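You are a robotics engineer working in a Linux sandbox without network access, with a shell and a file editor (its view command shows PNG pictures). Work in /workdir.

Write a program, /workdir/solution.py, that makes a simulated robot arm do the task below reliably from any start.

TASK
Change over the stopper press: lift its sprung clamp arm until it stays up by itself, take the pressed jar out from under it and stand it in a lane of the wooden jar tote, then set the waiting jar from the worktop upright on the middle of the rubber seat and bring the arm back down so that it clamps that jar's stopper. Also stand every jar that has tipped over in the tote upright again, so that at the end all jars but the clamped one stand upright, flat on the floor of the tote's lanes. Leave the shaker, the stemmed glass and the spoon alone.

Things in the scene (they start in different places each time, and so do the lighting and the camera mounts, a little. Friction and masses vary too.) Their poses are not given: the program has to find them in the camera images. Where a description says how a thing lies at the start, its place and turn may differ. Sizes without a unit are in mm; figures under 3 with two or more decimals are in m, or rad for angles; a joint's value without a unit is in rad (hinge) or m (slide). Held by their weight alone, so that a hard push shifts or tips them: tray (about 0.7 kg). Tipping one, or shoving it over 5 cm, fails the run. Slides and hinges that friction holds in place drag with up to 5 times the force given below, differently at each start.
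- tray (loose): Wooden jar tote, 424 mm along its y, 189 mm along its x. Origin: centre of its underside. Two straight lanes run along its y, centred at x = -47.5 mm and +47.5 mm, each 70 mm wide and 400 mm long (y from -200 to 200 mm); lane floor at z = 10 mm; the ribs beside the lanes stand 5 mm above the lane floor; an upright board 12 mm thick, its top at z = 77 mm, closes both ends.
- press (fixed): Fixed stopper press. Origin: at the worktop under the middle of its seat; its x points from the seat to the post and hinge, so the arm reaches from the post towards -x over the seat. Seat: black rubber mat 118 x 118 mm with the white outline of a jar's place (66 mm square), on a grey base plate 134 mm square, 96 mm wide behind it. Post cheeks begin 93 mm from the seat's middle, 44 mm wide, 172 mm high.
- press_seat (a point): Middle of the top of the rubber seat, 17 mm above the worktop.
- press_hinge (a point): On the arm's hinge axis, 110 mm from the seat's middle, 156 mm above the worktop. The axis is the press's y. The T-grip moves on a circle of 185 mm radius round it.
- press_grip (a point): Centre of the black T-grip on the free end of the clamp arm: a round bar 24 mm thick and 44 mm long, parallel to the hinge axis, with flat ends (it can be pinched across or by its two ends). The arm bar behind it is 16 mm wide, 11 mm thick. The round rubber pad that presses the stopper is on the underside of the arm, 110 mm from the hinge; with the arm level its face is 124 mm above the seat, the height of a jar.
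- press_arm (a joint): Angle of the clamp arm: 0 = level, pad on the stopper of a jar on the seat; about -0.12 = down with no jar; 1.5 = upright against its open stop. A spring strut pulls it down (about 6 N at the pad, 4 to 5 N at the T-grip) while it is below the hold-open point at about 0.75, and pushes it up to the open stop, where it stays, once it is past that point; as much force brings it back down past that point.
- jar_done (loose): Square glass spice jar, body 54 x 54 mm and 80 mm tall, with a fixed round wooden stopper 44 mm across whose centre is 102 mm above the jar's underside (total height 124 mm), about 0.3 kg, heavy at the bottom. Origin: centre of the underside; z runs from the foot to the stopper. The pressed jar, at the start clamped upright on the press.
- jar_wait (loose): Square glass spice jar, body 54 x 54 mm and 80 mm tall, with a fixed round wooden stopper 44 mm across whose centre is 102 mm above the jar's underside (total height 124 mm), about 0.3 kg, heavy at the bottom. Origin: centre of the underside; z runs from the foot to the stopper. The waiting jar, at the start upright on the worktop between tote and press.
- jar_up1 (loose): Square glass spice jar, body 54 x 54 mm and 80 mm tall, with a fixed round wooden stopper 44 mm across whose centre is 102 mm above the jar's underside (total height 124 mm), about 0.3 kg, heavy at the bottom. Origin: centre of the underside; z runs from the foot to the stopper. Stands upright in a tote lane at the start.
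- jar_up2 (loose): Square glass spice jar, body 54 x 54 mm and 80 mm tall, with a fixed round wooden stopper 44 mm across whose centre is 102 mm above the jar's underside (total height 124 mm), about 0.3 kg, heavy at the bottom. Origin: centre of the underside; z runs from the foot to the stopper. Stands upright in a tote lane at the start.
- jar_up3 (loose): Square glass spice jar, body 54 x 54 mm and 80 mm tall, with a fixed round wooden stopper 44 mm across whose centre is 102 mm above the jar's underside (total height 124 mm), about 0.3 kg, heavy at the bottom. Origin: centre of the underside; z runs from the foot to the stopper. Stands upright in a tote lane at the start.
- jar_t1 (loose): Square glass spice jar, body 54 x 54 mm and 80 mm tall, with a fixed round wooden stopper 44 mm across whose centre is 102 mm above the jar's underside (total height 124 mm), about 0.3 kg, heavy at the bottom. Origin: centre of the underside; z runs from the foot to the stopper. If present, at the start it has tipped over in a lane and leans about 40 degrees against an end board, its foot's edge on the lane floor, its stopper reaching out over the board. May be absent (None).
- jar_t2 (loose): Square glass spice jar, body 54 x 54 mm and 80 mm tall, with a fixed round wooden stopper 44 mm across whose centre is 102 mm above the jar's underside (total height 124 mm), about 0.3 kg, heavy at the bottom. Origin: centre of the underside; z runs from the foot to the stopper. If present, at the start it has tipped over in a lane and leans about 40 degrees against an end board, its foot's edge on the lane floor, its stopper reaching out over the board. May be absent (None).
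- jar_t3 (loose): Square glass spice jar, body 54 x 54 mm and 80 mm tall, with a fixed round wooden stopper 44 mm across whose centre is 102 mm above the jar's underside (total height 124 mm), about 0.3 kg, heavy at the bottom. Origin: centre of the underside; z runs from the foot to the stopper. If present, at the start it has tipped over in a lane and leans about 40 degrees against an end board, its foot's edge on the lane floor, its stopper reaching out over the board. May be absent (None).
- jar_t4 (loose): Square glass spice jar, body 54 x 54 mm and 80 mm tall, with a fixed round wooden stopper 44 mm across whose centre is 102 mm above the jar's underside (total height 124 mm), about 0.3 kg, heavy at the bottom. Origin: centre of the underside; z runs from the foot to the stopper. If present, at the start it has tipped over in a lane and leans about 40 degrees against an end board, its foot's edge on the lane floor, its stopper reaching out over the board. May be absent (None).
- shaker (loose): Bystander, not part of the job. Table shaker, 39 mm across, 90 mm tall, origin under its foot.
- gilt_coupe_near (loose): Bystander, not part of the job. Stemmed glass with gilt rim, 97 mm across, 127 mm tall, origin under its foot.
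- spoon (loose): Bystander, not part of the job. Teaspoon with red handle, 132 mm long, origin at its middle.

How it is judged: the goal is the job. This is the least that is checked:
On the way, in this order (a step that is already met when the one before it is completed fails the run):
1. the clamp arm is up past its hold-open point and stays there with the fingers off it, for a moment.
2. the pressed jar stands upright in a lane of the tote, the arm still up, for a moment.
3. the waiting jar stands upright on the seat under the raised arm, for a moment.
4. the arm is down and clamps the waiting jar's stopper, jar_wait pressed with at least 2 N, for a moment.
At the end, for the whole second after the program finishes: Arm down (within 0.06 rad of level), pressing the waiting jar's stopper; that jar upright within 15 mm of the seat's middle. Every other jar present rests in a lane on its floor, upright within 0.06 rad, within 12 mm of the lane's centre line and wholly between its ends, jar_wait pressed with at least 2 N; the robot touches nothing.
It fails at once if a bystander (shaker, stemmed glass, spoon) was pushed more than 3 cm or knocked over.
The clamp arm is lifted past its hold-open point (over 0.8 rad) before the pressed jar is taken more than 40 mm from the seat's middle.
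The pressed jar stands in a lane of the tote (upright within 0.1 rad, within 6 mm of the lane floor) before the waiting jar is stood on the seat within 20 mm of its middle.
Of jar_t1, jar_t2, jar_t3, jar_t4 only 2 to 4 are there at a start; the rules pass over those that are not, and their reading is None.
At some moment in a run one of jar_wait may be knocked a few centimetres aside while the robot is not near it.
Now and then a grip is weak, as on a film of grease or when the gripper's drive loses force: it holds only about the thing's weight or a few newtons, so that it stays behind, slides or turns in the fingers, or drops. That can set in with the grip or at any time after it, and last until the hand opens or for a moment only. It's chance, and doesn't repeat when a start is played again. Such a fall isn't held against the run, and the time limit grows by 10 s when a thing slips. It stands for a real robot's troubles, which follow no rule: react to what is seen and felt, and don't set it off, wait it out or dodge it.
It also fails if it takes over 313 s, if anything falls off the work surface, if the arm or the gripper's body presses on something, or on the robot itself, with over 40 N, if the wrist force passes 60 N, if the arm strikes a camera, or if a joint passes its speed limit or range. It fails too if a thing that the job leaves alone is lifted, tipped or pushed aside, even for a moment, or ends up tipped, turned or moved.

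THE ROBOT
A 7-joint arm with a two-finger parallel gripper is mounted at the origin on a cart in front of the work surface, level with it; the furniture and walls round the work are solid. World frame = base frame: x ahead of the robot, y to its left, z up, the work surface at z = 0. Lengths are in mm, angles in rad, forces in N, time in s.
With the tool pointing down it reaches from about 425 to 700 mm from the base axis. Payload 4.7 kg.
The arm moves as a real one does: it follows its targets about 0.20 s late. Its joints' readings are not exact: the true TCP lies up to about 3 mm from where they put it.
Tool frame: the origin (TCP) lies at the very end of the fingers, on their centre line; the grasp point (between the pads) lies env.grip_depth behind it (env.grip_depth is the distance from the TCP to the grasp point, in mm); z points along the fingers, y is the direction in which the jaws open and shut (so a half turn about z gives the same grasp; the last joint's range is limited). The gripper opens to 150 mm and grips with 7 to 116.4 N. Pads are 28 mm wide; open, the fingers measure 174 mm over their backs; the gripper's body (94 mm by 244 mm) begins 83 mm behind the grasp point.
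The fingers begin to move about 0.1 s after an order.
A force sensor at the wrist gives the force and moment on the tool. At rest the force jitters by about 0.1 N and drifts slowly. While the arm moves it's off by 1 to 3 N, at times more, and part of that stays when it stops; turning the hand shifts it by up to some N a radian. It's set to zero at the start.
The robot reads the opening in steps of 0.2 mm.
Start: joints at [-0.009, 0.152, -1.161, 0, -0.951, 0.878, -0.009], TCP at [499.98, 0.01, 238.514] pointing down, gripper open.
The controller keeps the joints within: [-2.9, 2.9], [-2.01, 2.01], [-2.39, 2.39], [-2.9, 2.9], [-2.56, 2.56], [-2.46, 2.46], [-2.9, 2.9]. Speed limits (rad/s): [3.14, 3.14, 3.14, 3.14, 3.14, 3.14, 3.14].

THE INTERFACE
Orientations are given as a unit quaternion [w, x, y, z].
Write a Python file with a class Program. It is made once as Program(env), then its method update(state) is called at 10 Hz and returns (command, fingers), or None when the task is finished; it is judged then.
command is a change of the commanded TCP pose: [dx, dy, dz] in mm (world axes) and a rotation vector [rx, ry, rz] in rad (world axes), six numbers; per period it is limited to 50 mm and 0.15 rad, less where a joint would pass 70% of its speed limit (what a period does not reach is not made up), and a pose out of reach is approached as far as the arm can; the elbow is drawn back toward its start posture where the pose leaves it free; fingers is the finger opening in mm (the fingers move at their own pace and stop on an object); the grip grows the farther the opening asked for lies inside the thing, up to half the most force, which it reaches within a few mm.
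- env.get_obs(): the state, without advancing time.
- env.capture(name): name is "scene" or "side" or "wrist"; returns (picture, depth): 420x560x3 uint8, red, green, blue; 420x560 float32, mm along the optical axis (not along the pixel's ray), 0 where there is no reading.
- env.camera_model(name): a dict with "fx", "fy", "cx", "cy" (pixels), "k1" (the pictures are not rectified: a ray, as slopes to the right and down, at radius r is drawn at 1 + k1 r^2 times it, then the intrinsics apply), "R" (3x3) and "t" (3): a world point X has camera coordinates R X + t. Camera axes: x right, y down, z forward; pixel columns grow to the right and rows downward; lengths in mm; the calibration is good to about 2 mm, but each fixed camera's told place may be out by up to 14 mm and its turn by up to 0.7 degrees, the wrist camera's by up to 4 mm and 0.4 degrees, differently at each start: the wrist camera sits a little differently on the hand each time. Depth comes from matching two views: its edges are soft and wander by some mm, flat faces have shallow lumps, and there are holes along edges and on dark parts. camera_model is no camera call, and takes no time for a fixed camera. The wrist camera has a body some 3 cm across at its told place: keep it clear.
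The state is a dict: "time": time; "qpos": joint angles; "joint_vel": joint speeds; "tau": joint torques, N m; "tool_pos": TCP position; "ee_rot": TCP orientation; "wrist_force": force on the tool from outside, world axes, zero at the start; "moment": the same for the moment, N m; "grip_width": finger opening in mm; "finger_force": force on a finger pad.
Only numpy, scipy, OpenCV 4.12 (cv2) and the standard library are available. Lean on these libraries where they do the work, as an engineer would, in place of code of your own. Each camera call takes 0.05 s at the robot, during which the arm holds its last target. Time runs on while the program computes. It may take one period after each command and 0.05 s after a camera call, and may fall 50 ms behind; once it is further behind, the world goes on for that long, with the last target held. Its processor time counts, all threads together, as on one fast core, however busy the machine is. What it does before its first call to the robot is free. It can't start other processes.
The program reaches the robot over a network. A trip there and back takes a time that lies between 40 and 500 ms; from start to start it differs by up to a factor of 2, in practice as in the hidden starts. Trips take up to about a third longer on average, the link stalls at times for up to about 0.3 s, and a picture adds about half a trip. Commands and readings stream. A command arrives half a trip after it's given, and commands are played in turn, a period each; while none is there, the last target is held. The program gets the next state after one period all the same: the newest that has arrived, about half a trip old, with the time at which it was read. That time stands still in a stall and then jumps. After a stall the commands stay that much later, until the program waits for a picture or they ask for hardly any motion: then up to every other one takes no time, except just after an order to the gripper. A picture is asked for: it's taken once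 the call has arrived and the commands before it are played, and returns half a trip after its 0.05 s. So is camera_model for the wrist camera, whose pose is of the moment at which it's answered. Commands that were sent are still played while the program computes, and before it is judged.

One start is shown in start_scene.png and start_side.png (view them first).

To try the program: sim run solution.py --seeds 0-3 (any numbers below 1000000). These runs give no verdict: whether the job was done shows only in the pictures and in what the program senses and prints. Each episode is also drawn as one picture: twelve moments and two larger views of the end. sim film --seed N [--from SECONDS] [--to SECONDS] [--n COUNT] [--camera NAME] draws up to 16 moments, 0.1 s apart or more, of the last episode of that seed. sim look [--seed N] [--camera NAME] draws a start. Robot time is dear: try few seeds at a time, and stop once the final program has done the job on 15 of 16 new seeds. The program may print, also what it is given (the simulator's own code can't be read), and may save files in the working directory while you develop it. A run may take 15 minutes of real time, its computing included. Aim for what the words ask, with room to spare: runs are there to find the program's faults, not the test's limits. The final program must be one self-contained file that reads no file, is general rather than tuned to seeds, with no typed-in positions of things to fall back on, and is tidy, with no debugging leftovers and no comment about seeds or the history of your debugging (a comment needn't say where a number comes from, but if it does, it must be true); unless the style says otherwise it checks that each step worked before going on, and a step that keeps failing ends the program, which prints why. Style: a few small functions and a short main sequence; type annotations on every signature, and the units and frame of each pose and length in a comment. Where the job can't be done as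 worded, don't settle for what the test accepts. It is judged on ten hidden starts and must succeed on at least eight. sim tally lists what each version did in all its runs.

View /workdir/start_scene.png

View /workdir/start_side.png

```bash
cd /workdir; ls -la; sim --help; sim run --help; sim look --help; sim film --help; nproc; python3 -V
```

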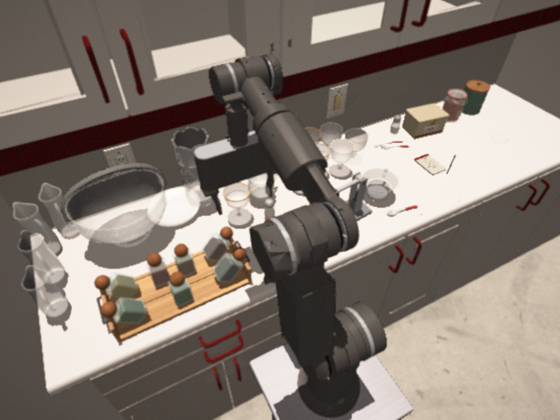

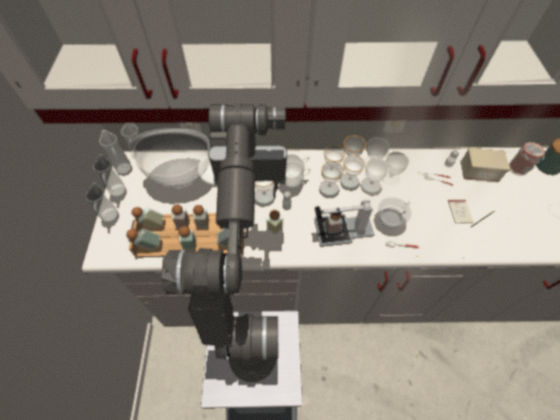

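```text
total 680
drwxr-xr-x  3 agent agent   4096 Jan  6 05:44 .
drwxr-xr-x 23 root  root    4096 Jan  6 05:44 ..
drwxr-xr-x  2 agent agent   4096 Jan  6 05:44 pics
-rw-r--r--  1 agent agent 342426 Jan  1  1970 start_scene.png
-rw-r--r--  1 agent agent 337664 Jan  1  1970 start_side.png
usage: sim [-h] {run,look,film,tally} ...

positional arguments:
  {run,look,film,tally}

options:
  -h, --help            show this help message and exit
usage: sim run [-h] [--seeds SEEDS] [--film] program

positional arguments:
  program

options:
  -h, --help     show this help message and exit
  --seeds SEEDS
  --film
usage: sim look [-h] [--seed SEED] [--camera CAMERA]

options:
  -h, --help       show this help message and exit
  --seed SEED
  --camera CAMERA
usage: sim film [-h] [--seed SEED] [--from START] [--to STOP] [--n N]
                [--camera CAMERA]

options:
  -h, --help       show this help message and exit
  --seed SEED
  --from START
  --to STOP
  --n N
  --camera CAMERA
4
Python 3.13.15
```

```bash
cd /workdir; ls pics; for s in 1 2 3; do sim look --seed $s --camera side; done; sim look --seed 1 --camera wrist; sim tally; python3 -c "import matplotlib; print('mpl')"; pip list 2>/dev/null
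```

```text
picture: /workdir/pics/look_1.png
picture: /workdir/pics/look_2.png
picture: /workdir/pics/look_3.png
picture: /workdir/pics/look_4.png
no runs yet
Traceback (most recent call last):
  File "<string>", line 1, in <module>
    import matplotlib; print('mpl')
    ^^^^^^^^^^^^^^^^^
ModuleNotFoundError: No module named 'matplotlib'
```

```bash
cd /workdir; python3 -c "
import cv2,numpy as np
ims=[cv2.imread(f'pics/look_{i}.png') for i in (1,2,3,4)]
print([i.shape for i in ims])
cv2.imwrite('m.png',cv2.resize(np.vstack([np.hstack(ims[:2]),np.hstack(ims[2:])]),None,fx=1.6,fy=1.6,interpolation=cv2.INTER_CUBIC))"
```

View /workdir/m.png

```text
[(420, 560, 3), (420, 560, 3), (420, 560, 3), (420, 560, 3)]
```

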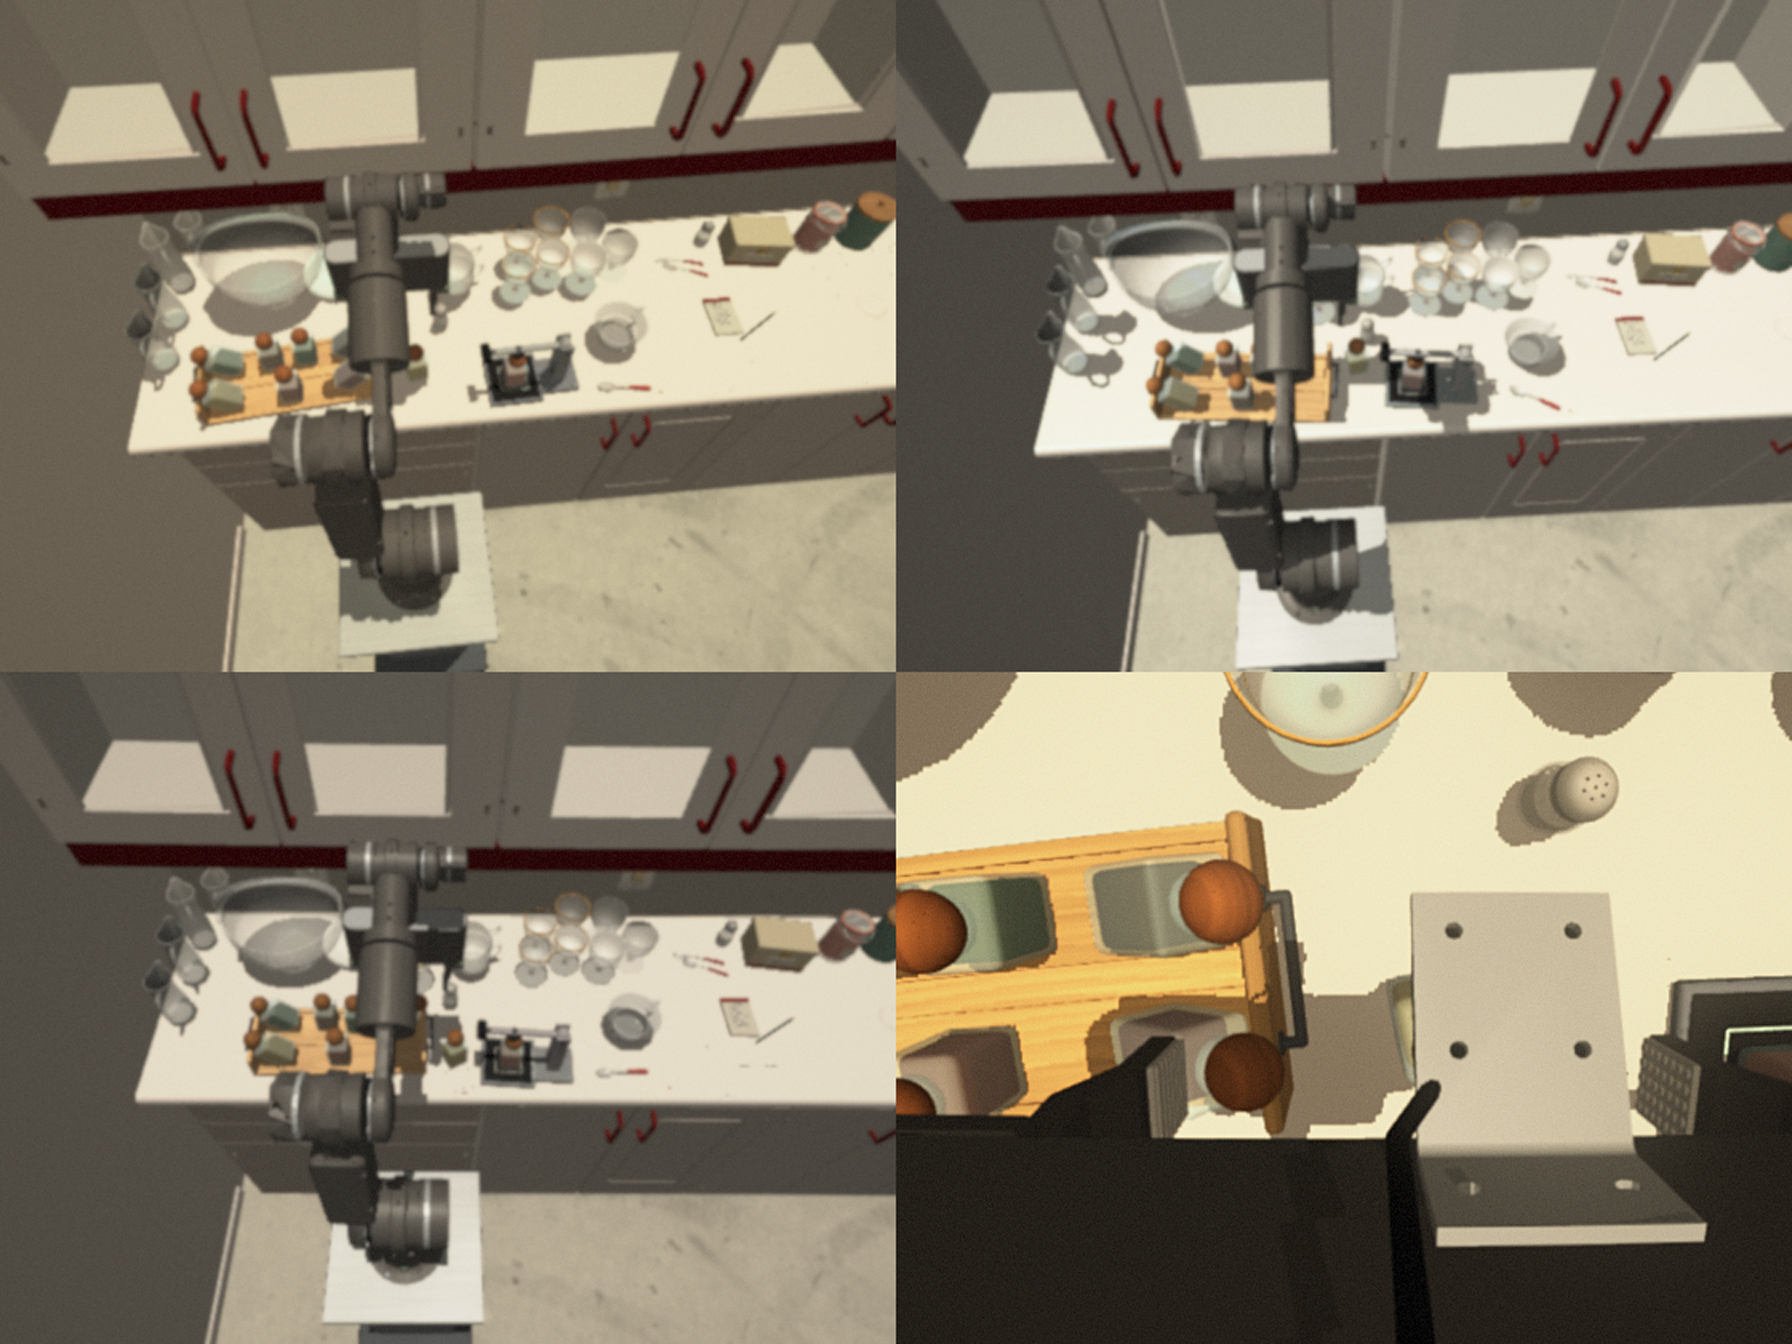

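```bash
mkdir -p /workdir/dev && cd /workdir; cat > dev/p0.py <<'E'
import numpy as np, pickle
class Program:
    def __init__(s, env):
        s.env=env; s.g=s.run()
    def update(s, st):
        s.st=st
        return next(s.g,None)
    def run(s):
        env=s.env
        print(env.grip_depth, s.st, [a for a in dir(env) if a[0]!='_'])
        D={}
        for n in ('scene','side','wrist'):
            D[n]=(env.capture(n),env.camera_model(n)); print(n,D[n][1], env.get_obs()['time'])
        D['st']=s.st
        pickle.dump(D,open('/workdir/dev/p0.pkl','wb'))
        yield [0]*6,150
E
sim run dev/p0.py --seeds 1
```

```text
seed 1: ran (2.13 s)
  peaks (forces smoothed over 0.04 s; joint_speed as a share of its limit): {'wrist_N': 4.01, 'joint_speed': 0.01}
  printed:
    11.5 {'time': 0.0, 'qpos': array([-0.00997354,  0.15912415, -1.17163587,  0.00448082, -0.95631143,
            0.87460039, -0.00933045]), 'joint_vel': array([-0.00261065, -0.01271097,  0.02420604,  0.00161035,  0.00570666,
            0.02864803,  0.00166959]), 'tau': array([ -0.05781553, -28.49978836,  22.90182054,  -0.82769039,
             2.8373563 ,   0.05341939,   0.06404654]), 'tool_pos': array([495.17842648,   1.65968559, 229.44295026]), 'ee_rot': array([-1.00179832e-02, -2.32922596e-04,  9.99947221e-01,  2.26751469e-03]), 'wrist_force': array([0., 0., 0.]), 'moment': array([ 0.00483576, -0.01106399,  0.00327339]), 'finger_force': 0.0, 'grip_width': 150.01500000000001} ['IKError', 'camera_model', 'capture', 'get_obs', 'grip_depth']
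    scene {'fx': 392.8432040683288, 'fy': 392.8432040683288, 'cx': 273.2397368119757, 'cy': 209.6271442792142, 'k1': 0.011104004487261262, 'R': array([[-0.44593122, -0.89502783, -0.0083982 ],
           [-0.64577919,  0.32821621, -0.68937896],
           [ 0.61976978, -0.30199222, -0.7243522 ]]), 't': array([ 178.40325165,  454.45658623, 1001.36224198])} 0.1417
    side {'fx': 366.7053575258712, 'fy': 366.7053575258712, 'cx': 278.6685618426135, 'cy': 207.06354447732275, 'k1': 0.020460352996895755, 'R': array([[-0.09459368, -0.99551301, -0.00242557],
           [-0.84437289,  0.08152251, -0.52951724],
           [ 0.52733904, -0.0480409 , -0.84829571]]), 't': array([ -74.36646543,  496.52713597, 1242.94658742])} 0.325
    wrist {'fx': 398.60102875544476, 'fy': 398.60102875544476, 'cx': 280.4722989768883, 'cy': 206.06395756151852, 'k1': -0.054224359322225704, 'R': array([[ 2.71174195e-04, -9.99987847e-01, -4.92253720e-03],
           [-9.75047330e-01, -1.35719264e-03,  2.21992933e-01],
           [-2.21996916e-01,  4.73950800e-03, -9.75035849e-01]]), 't': array([ 28.30209149, 453.7995492 , 546.70561115])} 0.6333
seed 1 drawn, picture: /workdir/pics/film_1_1.png
1 run
```

```bash
cd /workdir; cat > dev/u.py <<'E'
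import numpy as np, cv2, pickle
from scipy.spatial.transform import Rotation as Rot
def cloud(dep,m):
    v,u=np.mgrid[:420,:560]
    xd=(u-m['cx'])/m['fx']; yd=(v-m['cy'])/m['fy']
    x,y=xd.copy(),yd.copy()
    for _ in range(6):
        k=1+m['k1']*(x*x+y*y); x,y=xd/k,yd/k
    P=np.stack([x*dep,y*dep,dep],-1)
    return (P-m['t'])@m['R']
def top(P,rgb,ok,xr=(250,900),yr=(-650,600),res=1.5,zmax=350,rad=1):
    P=P[ok];c=rgb[ok]
    k=(P[:,2]<zmax)&(P[:,2]>-30);P=P[k];c=c[k]
    o=np.argsort(P[:,2]);P=P[o];c=c[o]
    H=int((xr[1]-xr[0])/res);W=int((yr[1]-yr[0])/res)
    im=np.zeros((H,W,3),np.uint8);hz=np.zeros((H,W),np.float32)-30
    r=((xr[1]-P[:,0])/res).astype(int);q=((yr[1]-P[:,1])/res).astype(int)
    for dr in range(rad):
      for dq in range(rad):
        k=(r>=0)&(r<H-rad)&(q>=0)&(q<W-rad)
        im[r[k]+dr,q[k]+dq]=c[k][:,::-1];np.maximum.at(hz,(r[k]+dr,q[k]+dq),P[k,2])
    h=cv2.applyColorMap(np.clip((hz+30)/230*255,0,255).astype(np.uint8),cv2.COLORMAP_TURBO)
    for a in (im,h):
        for x in range(-1000,1000,100):
            cv2.putText(a,str(x),(0,int((xr[1]-x)/res)),0,.4,(255,0,255))
            cv2.putText(a,str(x),(int((yr[1]-x)/res),12),0,.4,(255,0,255))
            for y in range(-1000,1000,100): cv2.circle(a,(int((yr[1]-y)/res),int((xr[1]-x)/res)),1,(255,0,255),-1)
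    return im,h
E
python3 -c "
import sys;sys.path.insert(0,'dev')
from u import *
D=pickle.load(open('dev/p0.pkl','rb'))
o=[]
for n in ('scene','side','wrist'):
    (rgb,d),m=D[n];print(n,-m['R'].T@m['t'])
    o.append(np.hstack(top(cloud(d,m),rgb,d>0,rad=3 if n!='wrist' else 1,zmax=260)))
cv2.imwrite('m.png',np.vstack(o))
st=D['st'];R=Rot.from_quat(st['ee_rot'],scalar_first=True).as_matrix();print(R)
print(R.T@(-m['R'].T@m['t']-st['tool_pos']), m['R']@R)
cv2.imwrite('m2.png',np.hstack([rgb[...,::-1],cv2.applyColorMap(np.clip(d/500*255,0,255).astype(np.uint8),cv2.COLORMAP_TURBO)]))
P=cloud(d,D['side'][1])
(rgb,d),m=D['side'];P=cloud(d,m)
for v in range(10,200,10): print(v,P[v,330].round())
"
```

View /workdir/m.png

View /workdir/m2.png

```text
scene [-247.57987456  312.91946176 1040.13002303]
side [-243.23481198  -54.79865064 1317.12555258]
wrist [563.83532353  26.32652533 432.45659494]
[[-9.99799172e-01 -4.20388757e-04 -2.00359652e-02]
 [-5.11252453e-04  9.99989608e-01  4.53012319e-03]
 [ 2.00338526e-02  4.53945685e-03 -9.99788997e-01]]
[ -64.58857434   25.55929251 -204.23467152] [[ 1.41509120e-04 -9.99999915e-01  3.85997156e-04]
 [ 9.79299580e-01  6.04477398e-05 -2.02416225e-01]
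 [ 2.02416185e-01  4.06650595e-04  9.79299506e-01]]
10 [ 599. -255.  824.]
20 [ 594. -257.  802.]
30 [ 595. -261.  776.]
40 [ 599. -265.  746.]
50 [ 605. -270.  713.]
60 [ 643. -283.  654.]
70 [-243.  -55. 1317.]
80 [-243.  -55. 1317.]
90 [ 598. -284.  586.]
100 [ 604. -290.  543.]
110 [ 616. -298.  491.]
120 [ 909. -388.  151.]
130 [ 911. -396.   86.]
140 [-243.  -55. 1317.]
150 [ 793. -376.   87.]
160 [ 727. -363.  100.]
170 [ 688. -359.   82.]
180 [ 692. -368.    4.]
190 [ 642. -361.   -1.]
```

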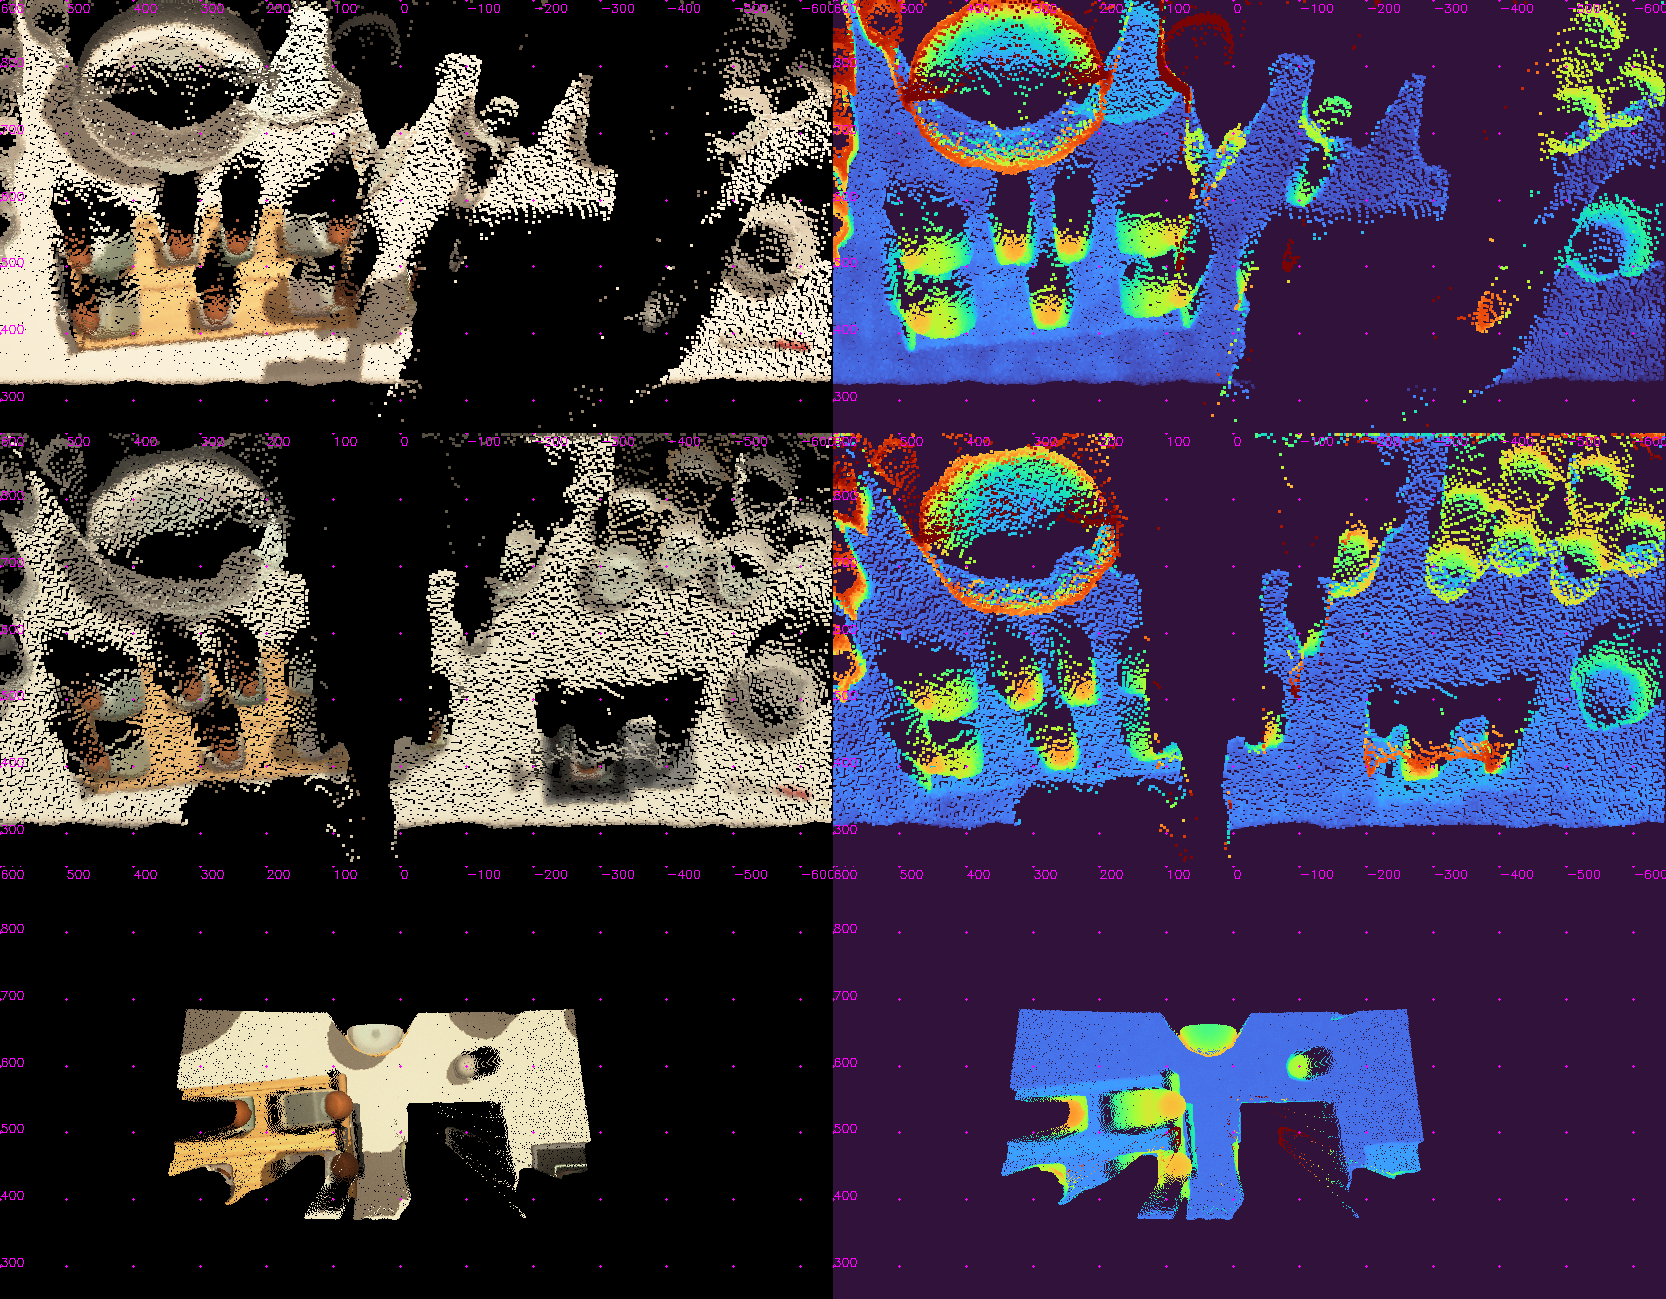

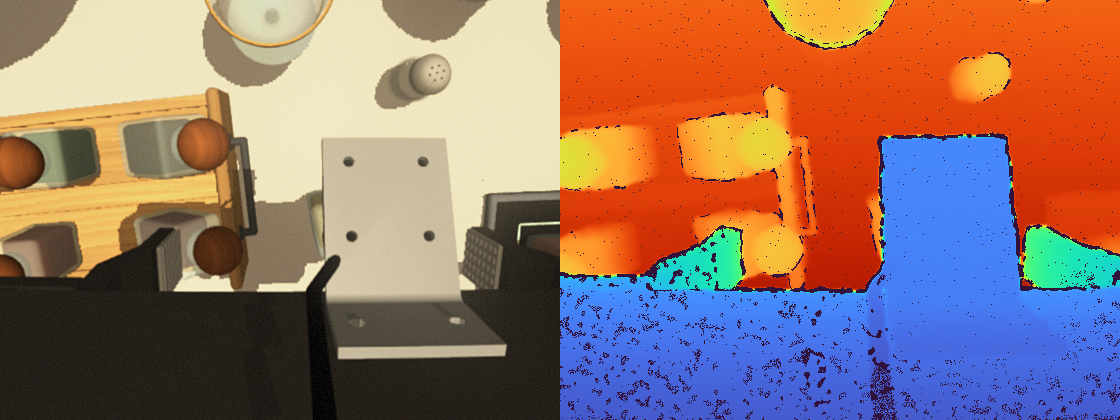

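```bash
cd /workdir; cat >> dev/u.py <<'E'
def proj(P,c,a,b,ar,br,res,rad=2,order=None,step=100):
    H=int((br[1]-br[0])/res);W=int((ar[1]-ar[0])/res)
    im=np.full((H,W,3),(90,40,0),np.uint8)
    if order is not None:
        o=np.argsort(order);P=P[o];c=c[o]
    r=((br[1]-P[:,b])/res).astype(int);q=((P[:,a]-ar[0])/res).astype(int)
    k=(r>=0)&(r<H-rad)&(q>=0)&(q<W-rad)
    for i in range(rad):
        for j in range(rad): im[r[k]+i,q[k]+j]=np.clip(c[k][:,::-1]*1.0+40,0,255)
    for x in range(-1000,1400,step):
        cv2.putText(im,str(x),(0,int((br[1]-x)/res)),0,.4,(255,0,255))
        cv2.putText(im,str(x),(int((x-ar[0])/res),12),0,.4,(255,0,255))
        for y in range(-1000,1400,step): cv2.circle(im,(int((x-ar[0])/res),int((br[1]-y)/res)),1,(0,255,255),-1)
    return im
E
python3 -c "
import sys;sys.path.insert(0,'dev')
from u import *
D=pickle.load(open('dev/p0.pkl','rb'))
Ps=[];cs=[]
for n in ('scene','side'):
    (rgb,d),m=D[n];Ps.append(cloud(d,m)[d>0]);cs.append(rgb[d>0])
P=np.vstack(Ps);c=np.vstack(cs)
k=(abs(P[:,1])<550)&(P[:,2]>-20)
a=proj(P[k],c[k],0,2,(-150,950),(-50,950),1.3,order=-abs(P[k,1]))
k=(P[:,0]>350)&(P[:,0]<585)&(P[:,2]>-20)
b=proj(P[k],c[k],1,2,(-700,750),(-50,950),1.3)
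cv2.imwrite('m.png',np.hstack([a,b]))
(rgb,d),m=D['wrist'];st=D['st'];R=Rot.from_quat(st['ee_rot'],scalar_first=True).as_matrix()
P=(cloud(d,m)[d>0]-st['tool_pos'])@R;c=rgb[d>0];P[:,2]*=-1;k=P[:,2]>-20;P=P[k];c=c[k]
cv2.imwrite('m2.png',np.hstack([proj(P,c,1,2,(-140,140),(-20,200),.4,step=20),proj(P,c,0,2,(-140,140),(-20,200),.4,step=20)]))
"
```

View /workdir/m.png

View /workdir/m2.png

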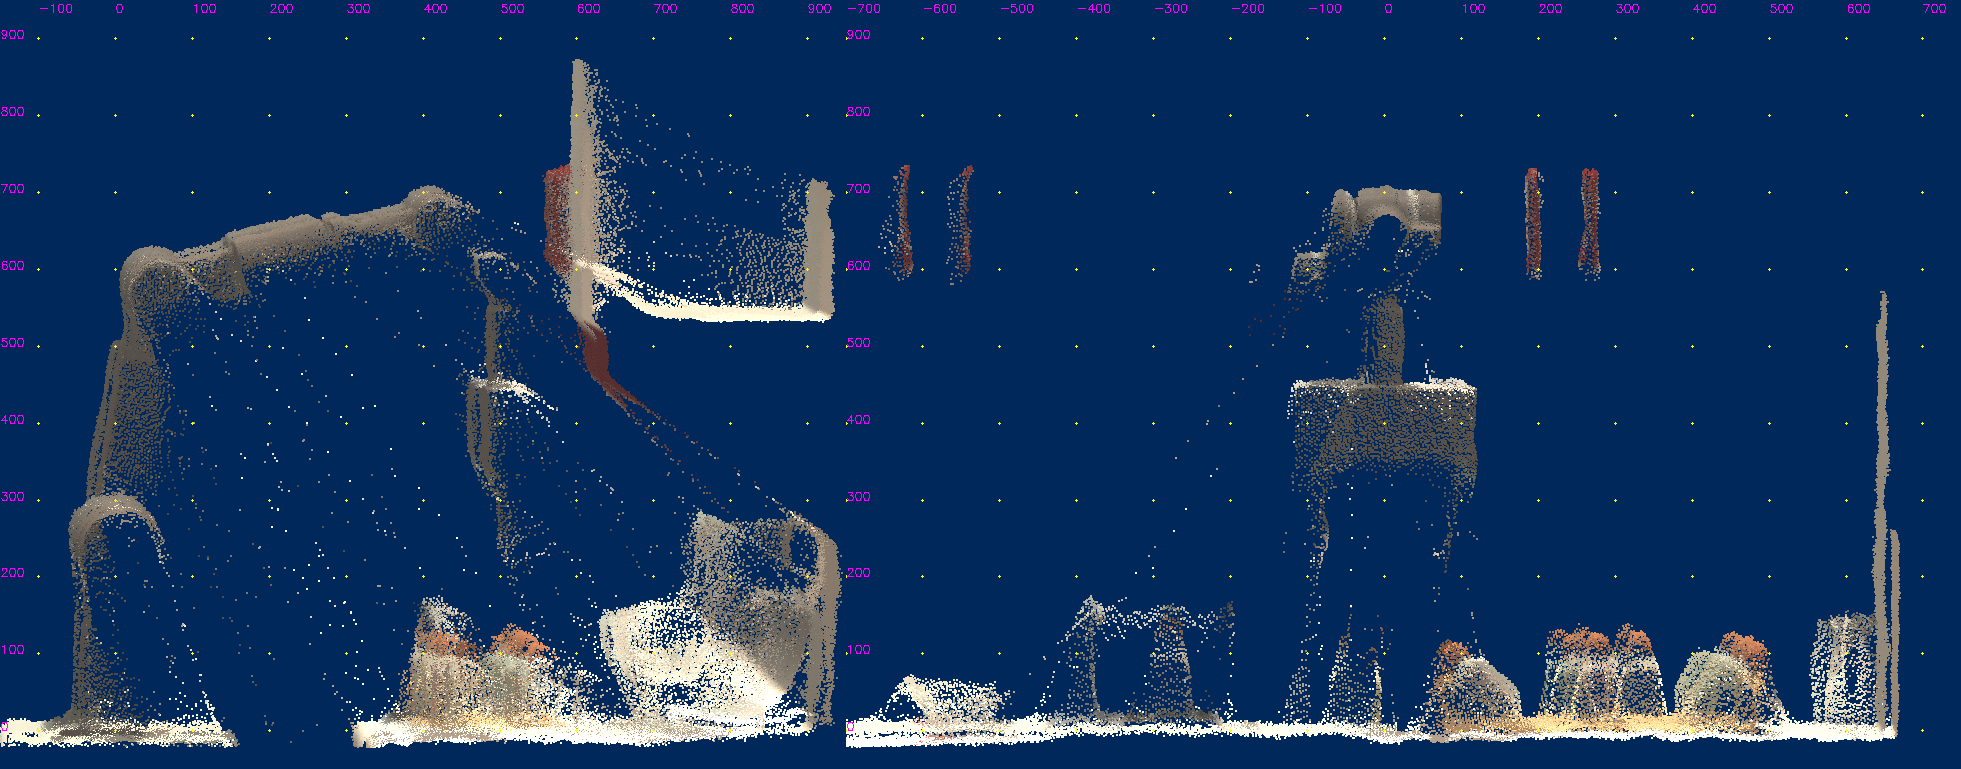

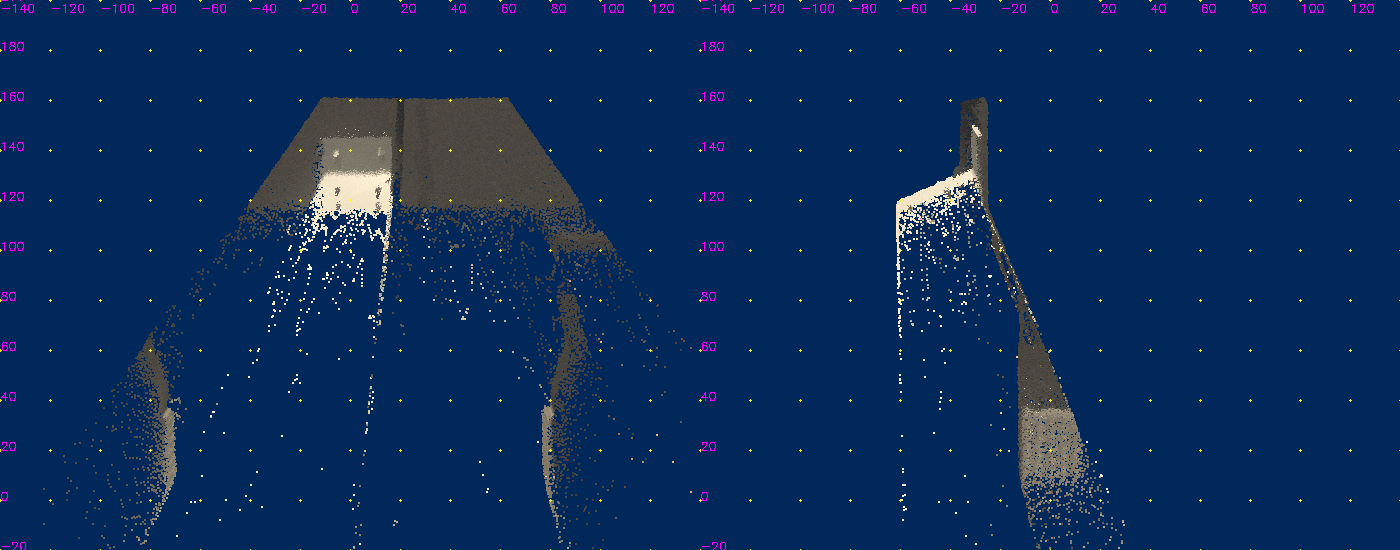

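```bash
cd /workdir; cat > dev/base.py <<'E'
import numpy as np, pickle, time
from scipy.spatial.transform import Rotation as Rot
DOWN=Rot.from_matrix(np.diag([-1.,1,-1]))
def hand(yaw=0,tx=0,ty=0): return Rot.from_rotvec([tx,ty,0])*Rot.from_rotvec([0,0,yaw])*DOWN
class Base:
    def __init__(s, env):
        s.env=env; s.g=s.run(); s.log=[]; s.f=150; s.p=None; s.views=[]
    def update(s, st):
        s.st=st
        if s.p is None: s.sync()
        c=next(s.g,None)
        s.log.append((st,s.p.copy(),s.r.as_quat(),s.f))
        if c is None:
            pickle.dump((s.log,s.views),open('/workdir/dev/d_%s_%d.pkl'%(s.name,time.time()*1000%1e9),'wb')); return None
        return c,s.f
    def sync(s): s.p=np.array(s.st['tool_pos']); s.r=Rot.from_quat(s.st['ee_rot'],scalar_first=True)
    def step(s,p,r):
        d=np.r_[p-s.p,(r*s.r.inv()).as_rotvec()]; s.p=p; s.r=r; yield d
    def move(s,p,r=None,v=200,w=.8):
        p=np.array(p,float); r=s.r if r is None else r; p0,r0=s.p,s.r; rv=(r*r0.inv()).as_rotvec()
        n=int(max(np.linalg.norm(p-p0)/v,np.linalg.norm(rv)/w)*15)+2
        for i in range(1,n+1):
            a=(1-np.cos(np.pi*i/n))/2
            yield from s.step(p0+a*(p-p0),Rot.from_rotvec(a*rv)*r0)
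    def wait(s,n):
        for _ in range(n): yield np.zeros(6)
    def settle(s):
        yield from s.wait(2); s.env.camera_model('wrist'); yield from s.wait(3)
    def snap(s,n='wrist'):
        im=s.env.capture(n); m=s.env.camera_model(n); s.views.append((im,m,s.env.get_obs()))
        return im,m
E
cat > dev/mk.sh <<'E'
cat dev/base.py dev/$1.py > dev/_run.py
E
cat > dev/p1.py <<'E'
class Program(Base):
    name='p1'
    def run(s):
        s.f=0
        for y,yaw in ((-320,0),(-160,0),(0,0),(150,0),(300,0)):
            yield from s.move([430,y,250],hand(yaw,0,-.15)); yield from s.settle(); s.snap()
            print(s.st['time'],s.p,s.st['tool_pos'].round(1),s.st['qpos'].round(2),(Rot.from_quat(s.st['ee_rot'],scalar_first=True)*s.r.inv()).as_rotvec().round(3),s.st['wrist_force'].round(1))
        s.snap('side'); s.snap('scene')
        yield from s.move([430,-200,260],hand(np.pi/2,0,0)); yield from s.settle(); s.snap()
        yield from s.move([430,-330,260],hand(np.pi/2,0,0)); yield from s.settle(); s.snap();s.snap('side'); s.snap('scene')
        print(s.st['time'],s.p,s.st['tool_pos'].round(1),s.st['qpos'].round(2))
E
sh dev/mk.sh p1; sim run dev/_run.py --seeds 1; ls dev
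```

```text
seed 1: ran (21.45 s)
  peaks (forces smoothed over 0.04 s; joint_speed as a share of its limit): {'wrist_N': 4.85, 'joint_speed': 0.36}
  printed:
    3.175 [ 430. -320.  250.] [ 434.8 -321.5  259. ] [-0.74  0.12 -1.17  0.11 -0.91  0.81 -0.71] [-0.005 -0.02  -0.001] [-0.4  0.3  3.1]
    5.4667 [ 430. -160.  250.] [ 434.9 -161.6  259. ] [-0.43 -0.11 -1.39  0.07 -0.99  0.72 -0.42] [-0.004 -0.02  -0.001] [-0.3  0.3  3.4]
    7.8083 [430.   0. 250.] [434.7  -1.6 259.1] [-0.01 -0.2  -1.46 -0.   -1.01  0.7  -0.01] [-0.004 -0.02  -0.001] [-0.3  0.2  3.3]
    10.0333 [430. 150. 250.] [434.6 148.3 258.9] [ 0.39 -0.12 -1.4  -0.07 -0.99  0.72  0.37] [-0.005 -0.02  -0.001] [-0.4  0.   3.1]
    12.2583 [430. 300. 250.] [434.3 298.9 259.1] [ 0.69  0.09 -1.21 -0.11 -0.92  0.8   0.67] [-0.004 -0.02   0.   ] [-0.2  0.   3.2]
    19.4417 [ 430. -330.  260.] [ 435.6 -330.9  269.2] [-0.67  0.3  -0.92  0.02 -0.9   1.02 -2.24]
seed 1 drawn, picture: /workdir/pics/film_2_1.png
1 run
_run.py
base.py
d_p1_214544976.pkl
mk.sh
p0.pkl
p0.py
p1.py
u.py
```

```bash
cd /workdir; cat > dev/v.py <<'E'
import sys,glob;sys.path.insert(0,'dev')
from u import *
def load(n,i=-1):
    import os
    return pickle.load(open(sorted(glob.glob(f'dev/d_{n}_*.pkl'),key=os.path.getmtime)[i],'rb'))
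def sheet(ims,c=3,f=1):
    ims=list(ims)
    while len(ims)%c: ims.append(ims[0]*0)
    return cv2.resize(np.vstack([np.hstack(ims[i:i+c]) for i in range(0,len(ims),c)]),None,fx=f,fy=f)
E
python3 -c "
exec(open('dev/v.py').read())
log,V=load('p1')
cv2.imwrite('m.png',sheet([v[0][0][...,::-1] for v in V],4,.9))
for st,p,q,f in log[:32]: print(round(st['time'],2),p.round(1),st['tool_pos'].round(1),st['wrist_force'].round(1),st['grip_width'],abs(st['joint_vel']).max().round(3))
Ps=[];cs=[]
for (rgb,d),m,st in V[:5]:
    k=d>215;Ps.append(cloud(d,m)[k]);cs.append(rgb[k])
P=np.vstack(Ps);c=np.vstack(cs)
cv2.imwrite('m2.png',np.vstack(top(P,c,np.ones(len(P),bool),res=.8,rad=2,xr=(280,780),zmax=240)))
"
```

View /workdir/m.png

View /workdir/m2.png

```text
0.0 [494.9   0.5 229.5] [495.2   1.7 229.4] [0. 0. 0.] 150.01500000000001 0.029
0.06 [494.2  -3.  229.7] [496.    1.7 231.1] [ 0.7 -0.1  5.2] 150.01500000000001 0.023
0.15 [493.1  -8.8 230.1] [495.4   1.7 229.5] [-0.3  0.4  0.1] 150.01500000000001 0.044
0.25 [491.4 -16.8 230.6] [495.9   1.7 230.4] [1.2 0.2 2.4] 136.437 0.031
0.33 [489.4 -26.8 231.3] [495.8   1.2 230.4] [ 0.4 -0.   2.4] 118.91700000000002 0.049
0.44 [487.  -38.8 232. ] [496.   -0.9 234. ] [0.  0.2 2.1] 95.265 0.091
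0.55 [484.2 -52.5 232.9] [496.9  -8.2 238.5] [0.8 1.1 3.9] 71.61300000000001 0.167
0.65 [481.1 -67.8 233.9] [496.8 -17.6 240.9] [0.7 0.7 1.9] 49.494 0.206
0.76 [477.7 -84.4 234.9] [494.8 -29.6 241.4] [0.7 1.3 1.1] 25.623 0.246
0.85 [ 474.1 -102.1  236.1] [492.  -41.4 242. ] [-0.  -0.   2.2] 6.57 0.281
0.95 [ 470.4 -120.7  237.3] [487.6 -55.7 242.7] [0.2 0.7 2.5] 0.876 0.317
1.06 [ 466.5 -139.8  238.5] [484.4 -73.3 243.7] [-1.2 -0.2  3.7] 0.438 0.355
1.16 [ 462.6 -159.2  239.7] [480.8 -90.6 244.8] [-1.  -0.8  1. ] 0.438 0.387
1.26 [ 458.7 -178.6  241. ] [ 477.1 -108.1  245.9] [0.4 1.3 2.6] 0.438 0.418
1.36 [ 454.8 -197.7  242.2] [ 473.  -126.3  247. ] [1.2 0.3 3.7] 0.438 0.436
1.46 [ 451.  -216.2  243.4] [ 468.4 -144.9  248. ] [1.1 1.6 1.7] 0.438 0.436
1.55 [ 447.4 -233.9  244.5] [ 464.  -161.3  248.8] [0.  1.2 3.1] 0.438 0.44
1.66 [ 444.1 -250.5  245.6] [ 459.3 -181.2  249.7] [-0.5  2.1  2.4] 0.438 0.448
1.76 [ 441.  -265.8  246.5] [ 454.5 -199.3  250.2] [-1.1 -0.1  2.8] 0.438 0.44
1.85 [ 438.2 -279.6  247.4] [ 449.7 -215.3  250.8] [0.7 0.7 5.8] 0.438 0.426
1.96 [ 435.8 -291.5  248.2] [ 444.6 -233.3  251. ] [-0.1  0.4  2.3] 0.438 0.401
2.06 [ 433.7 -301.6  248.8] [ 441.4 -249.6  252.1] [-1.2  0.4  3.3] 0.438 0.375
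2.15 [ 432.1 -309.5  249.3] [ 438.7 -263.8  253. ] [0.2 1.8 2.5] 0.438 0.343
2.25 [ 430.9 -315.3  249.7] [ 435.9 -278.5  253.9] [1.4 0.5 2.2] 0.438 0.318
2.36 [ 430.2 -318.8  249.9] [ 434.4 -293.5  255.5] [-0.1  0.3  3.7] 0.438 0.289
2.44 [ 430. -320.  250.] [ 433.2 -304.6  256.7] [-1.  -1.1  3.8] 0.438 0.191
2.56 [ 430. -320.  250.] [ 432.2 -314.2  257.5] [-0.2  0.7  2.5] 0.438 0.142
2.65 [ 430. -320.  250.] [ 433.3 -317.4  258.1] [0.  0.3 3.7] 0.438 0.099
2.76 [ 430. -320.  250.] [ 433.9 -320.1  258.5] [-0.6 -0.1  3.8] 0.438 0.053
2.98 [ 430. -320.  250.] [ 434.6 -321.3  258.9] [-0.7  0.3  3. ] 0.438 0.006
3.08 [ 430. -320.  250.] [ 434.8 -321.4  259. ] [-0.4  0.3  3.1] 0.438 0.005
3.17 [ 430. -318.  250.] [ 434.8 -321.5  259. ] [-0.4  0.3  3.1] 0.438 0.004
```

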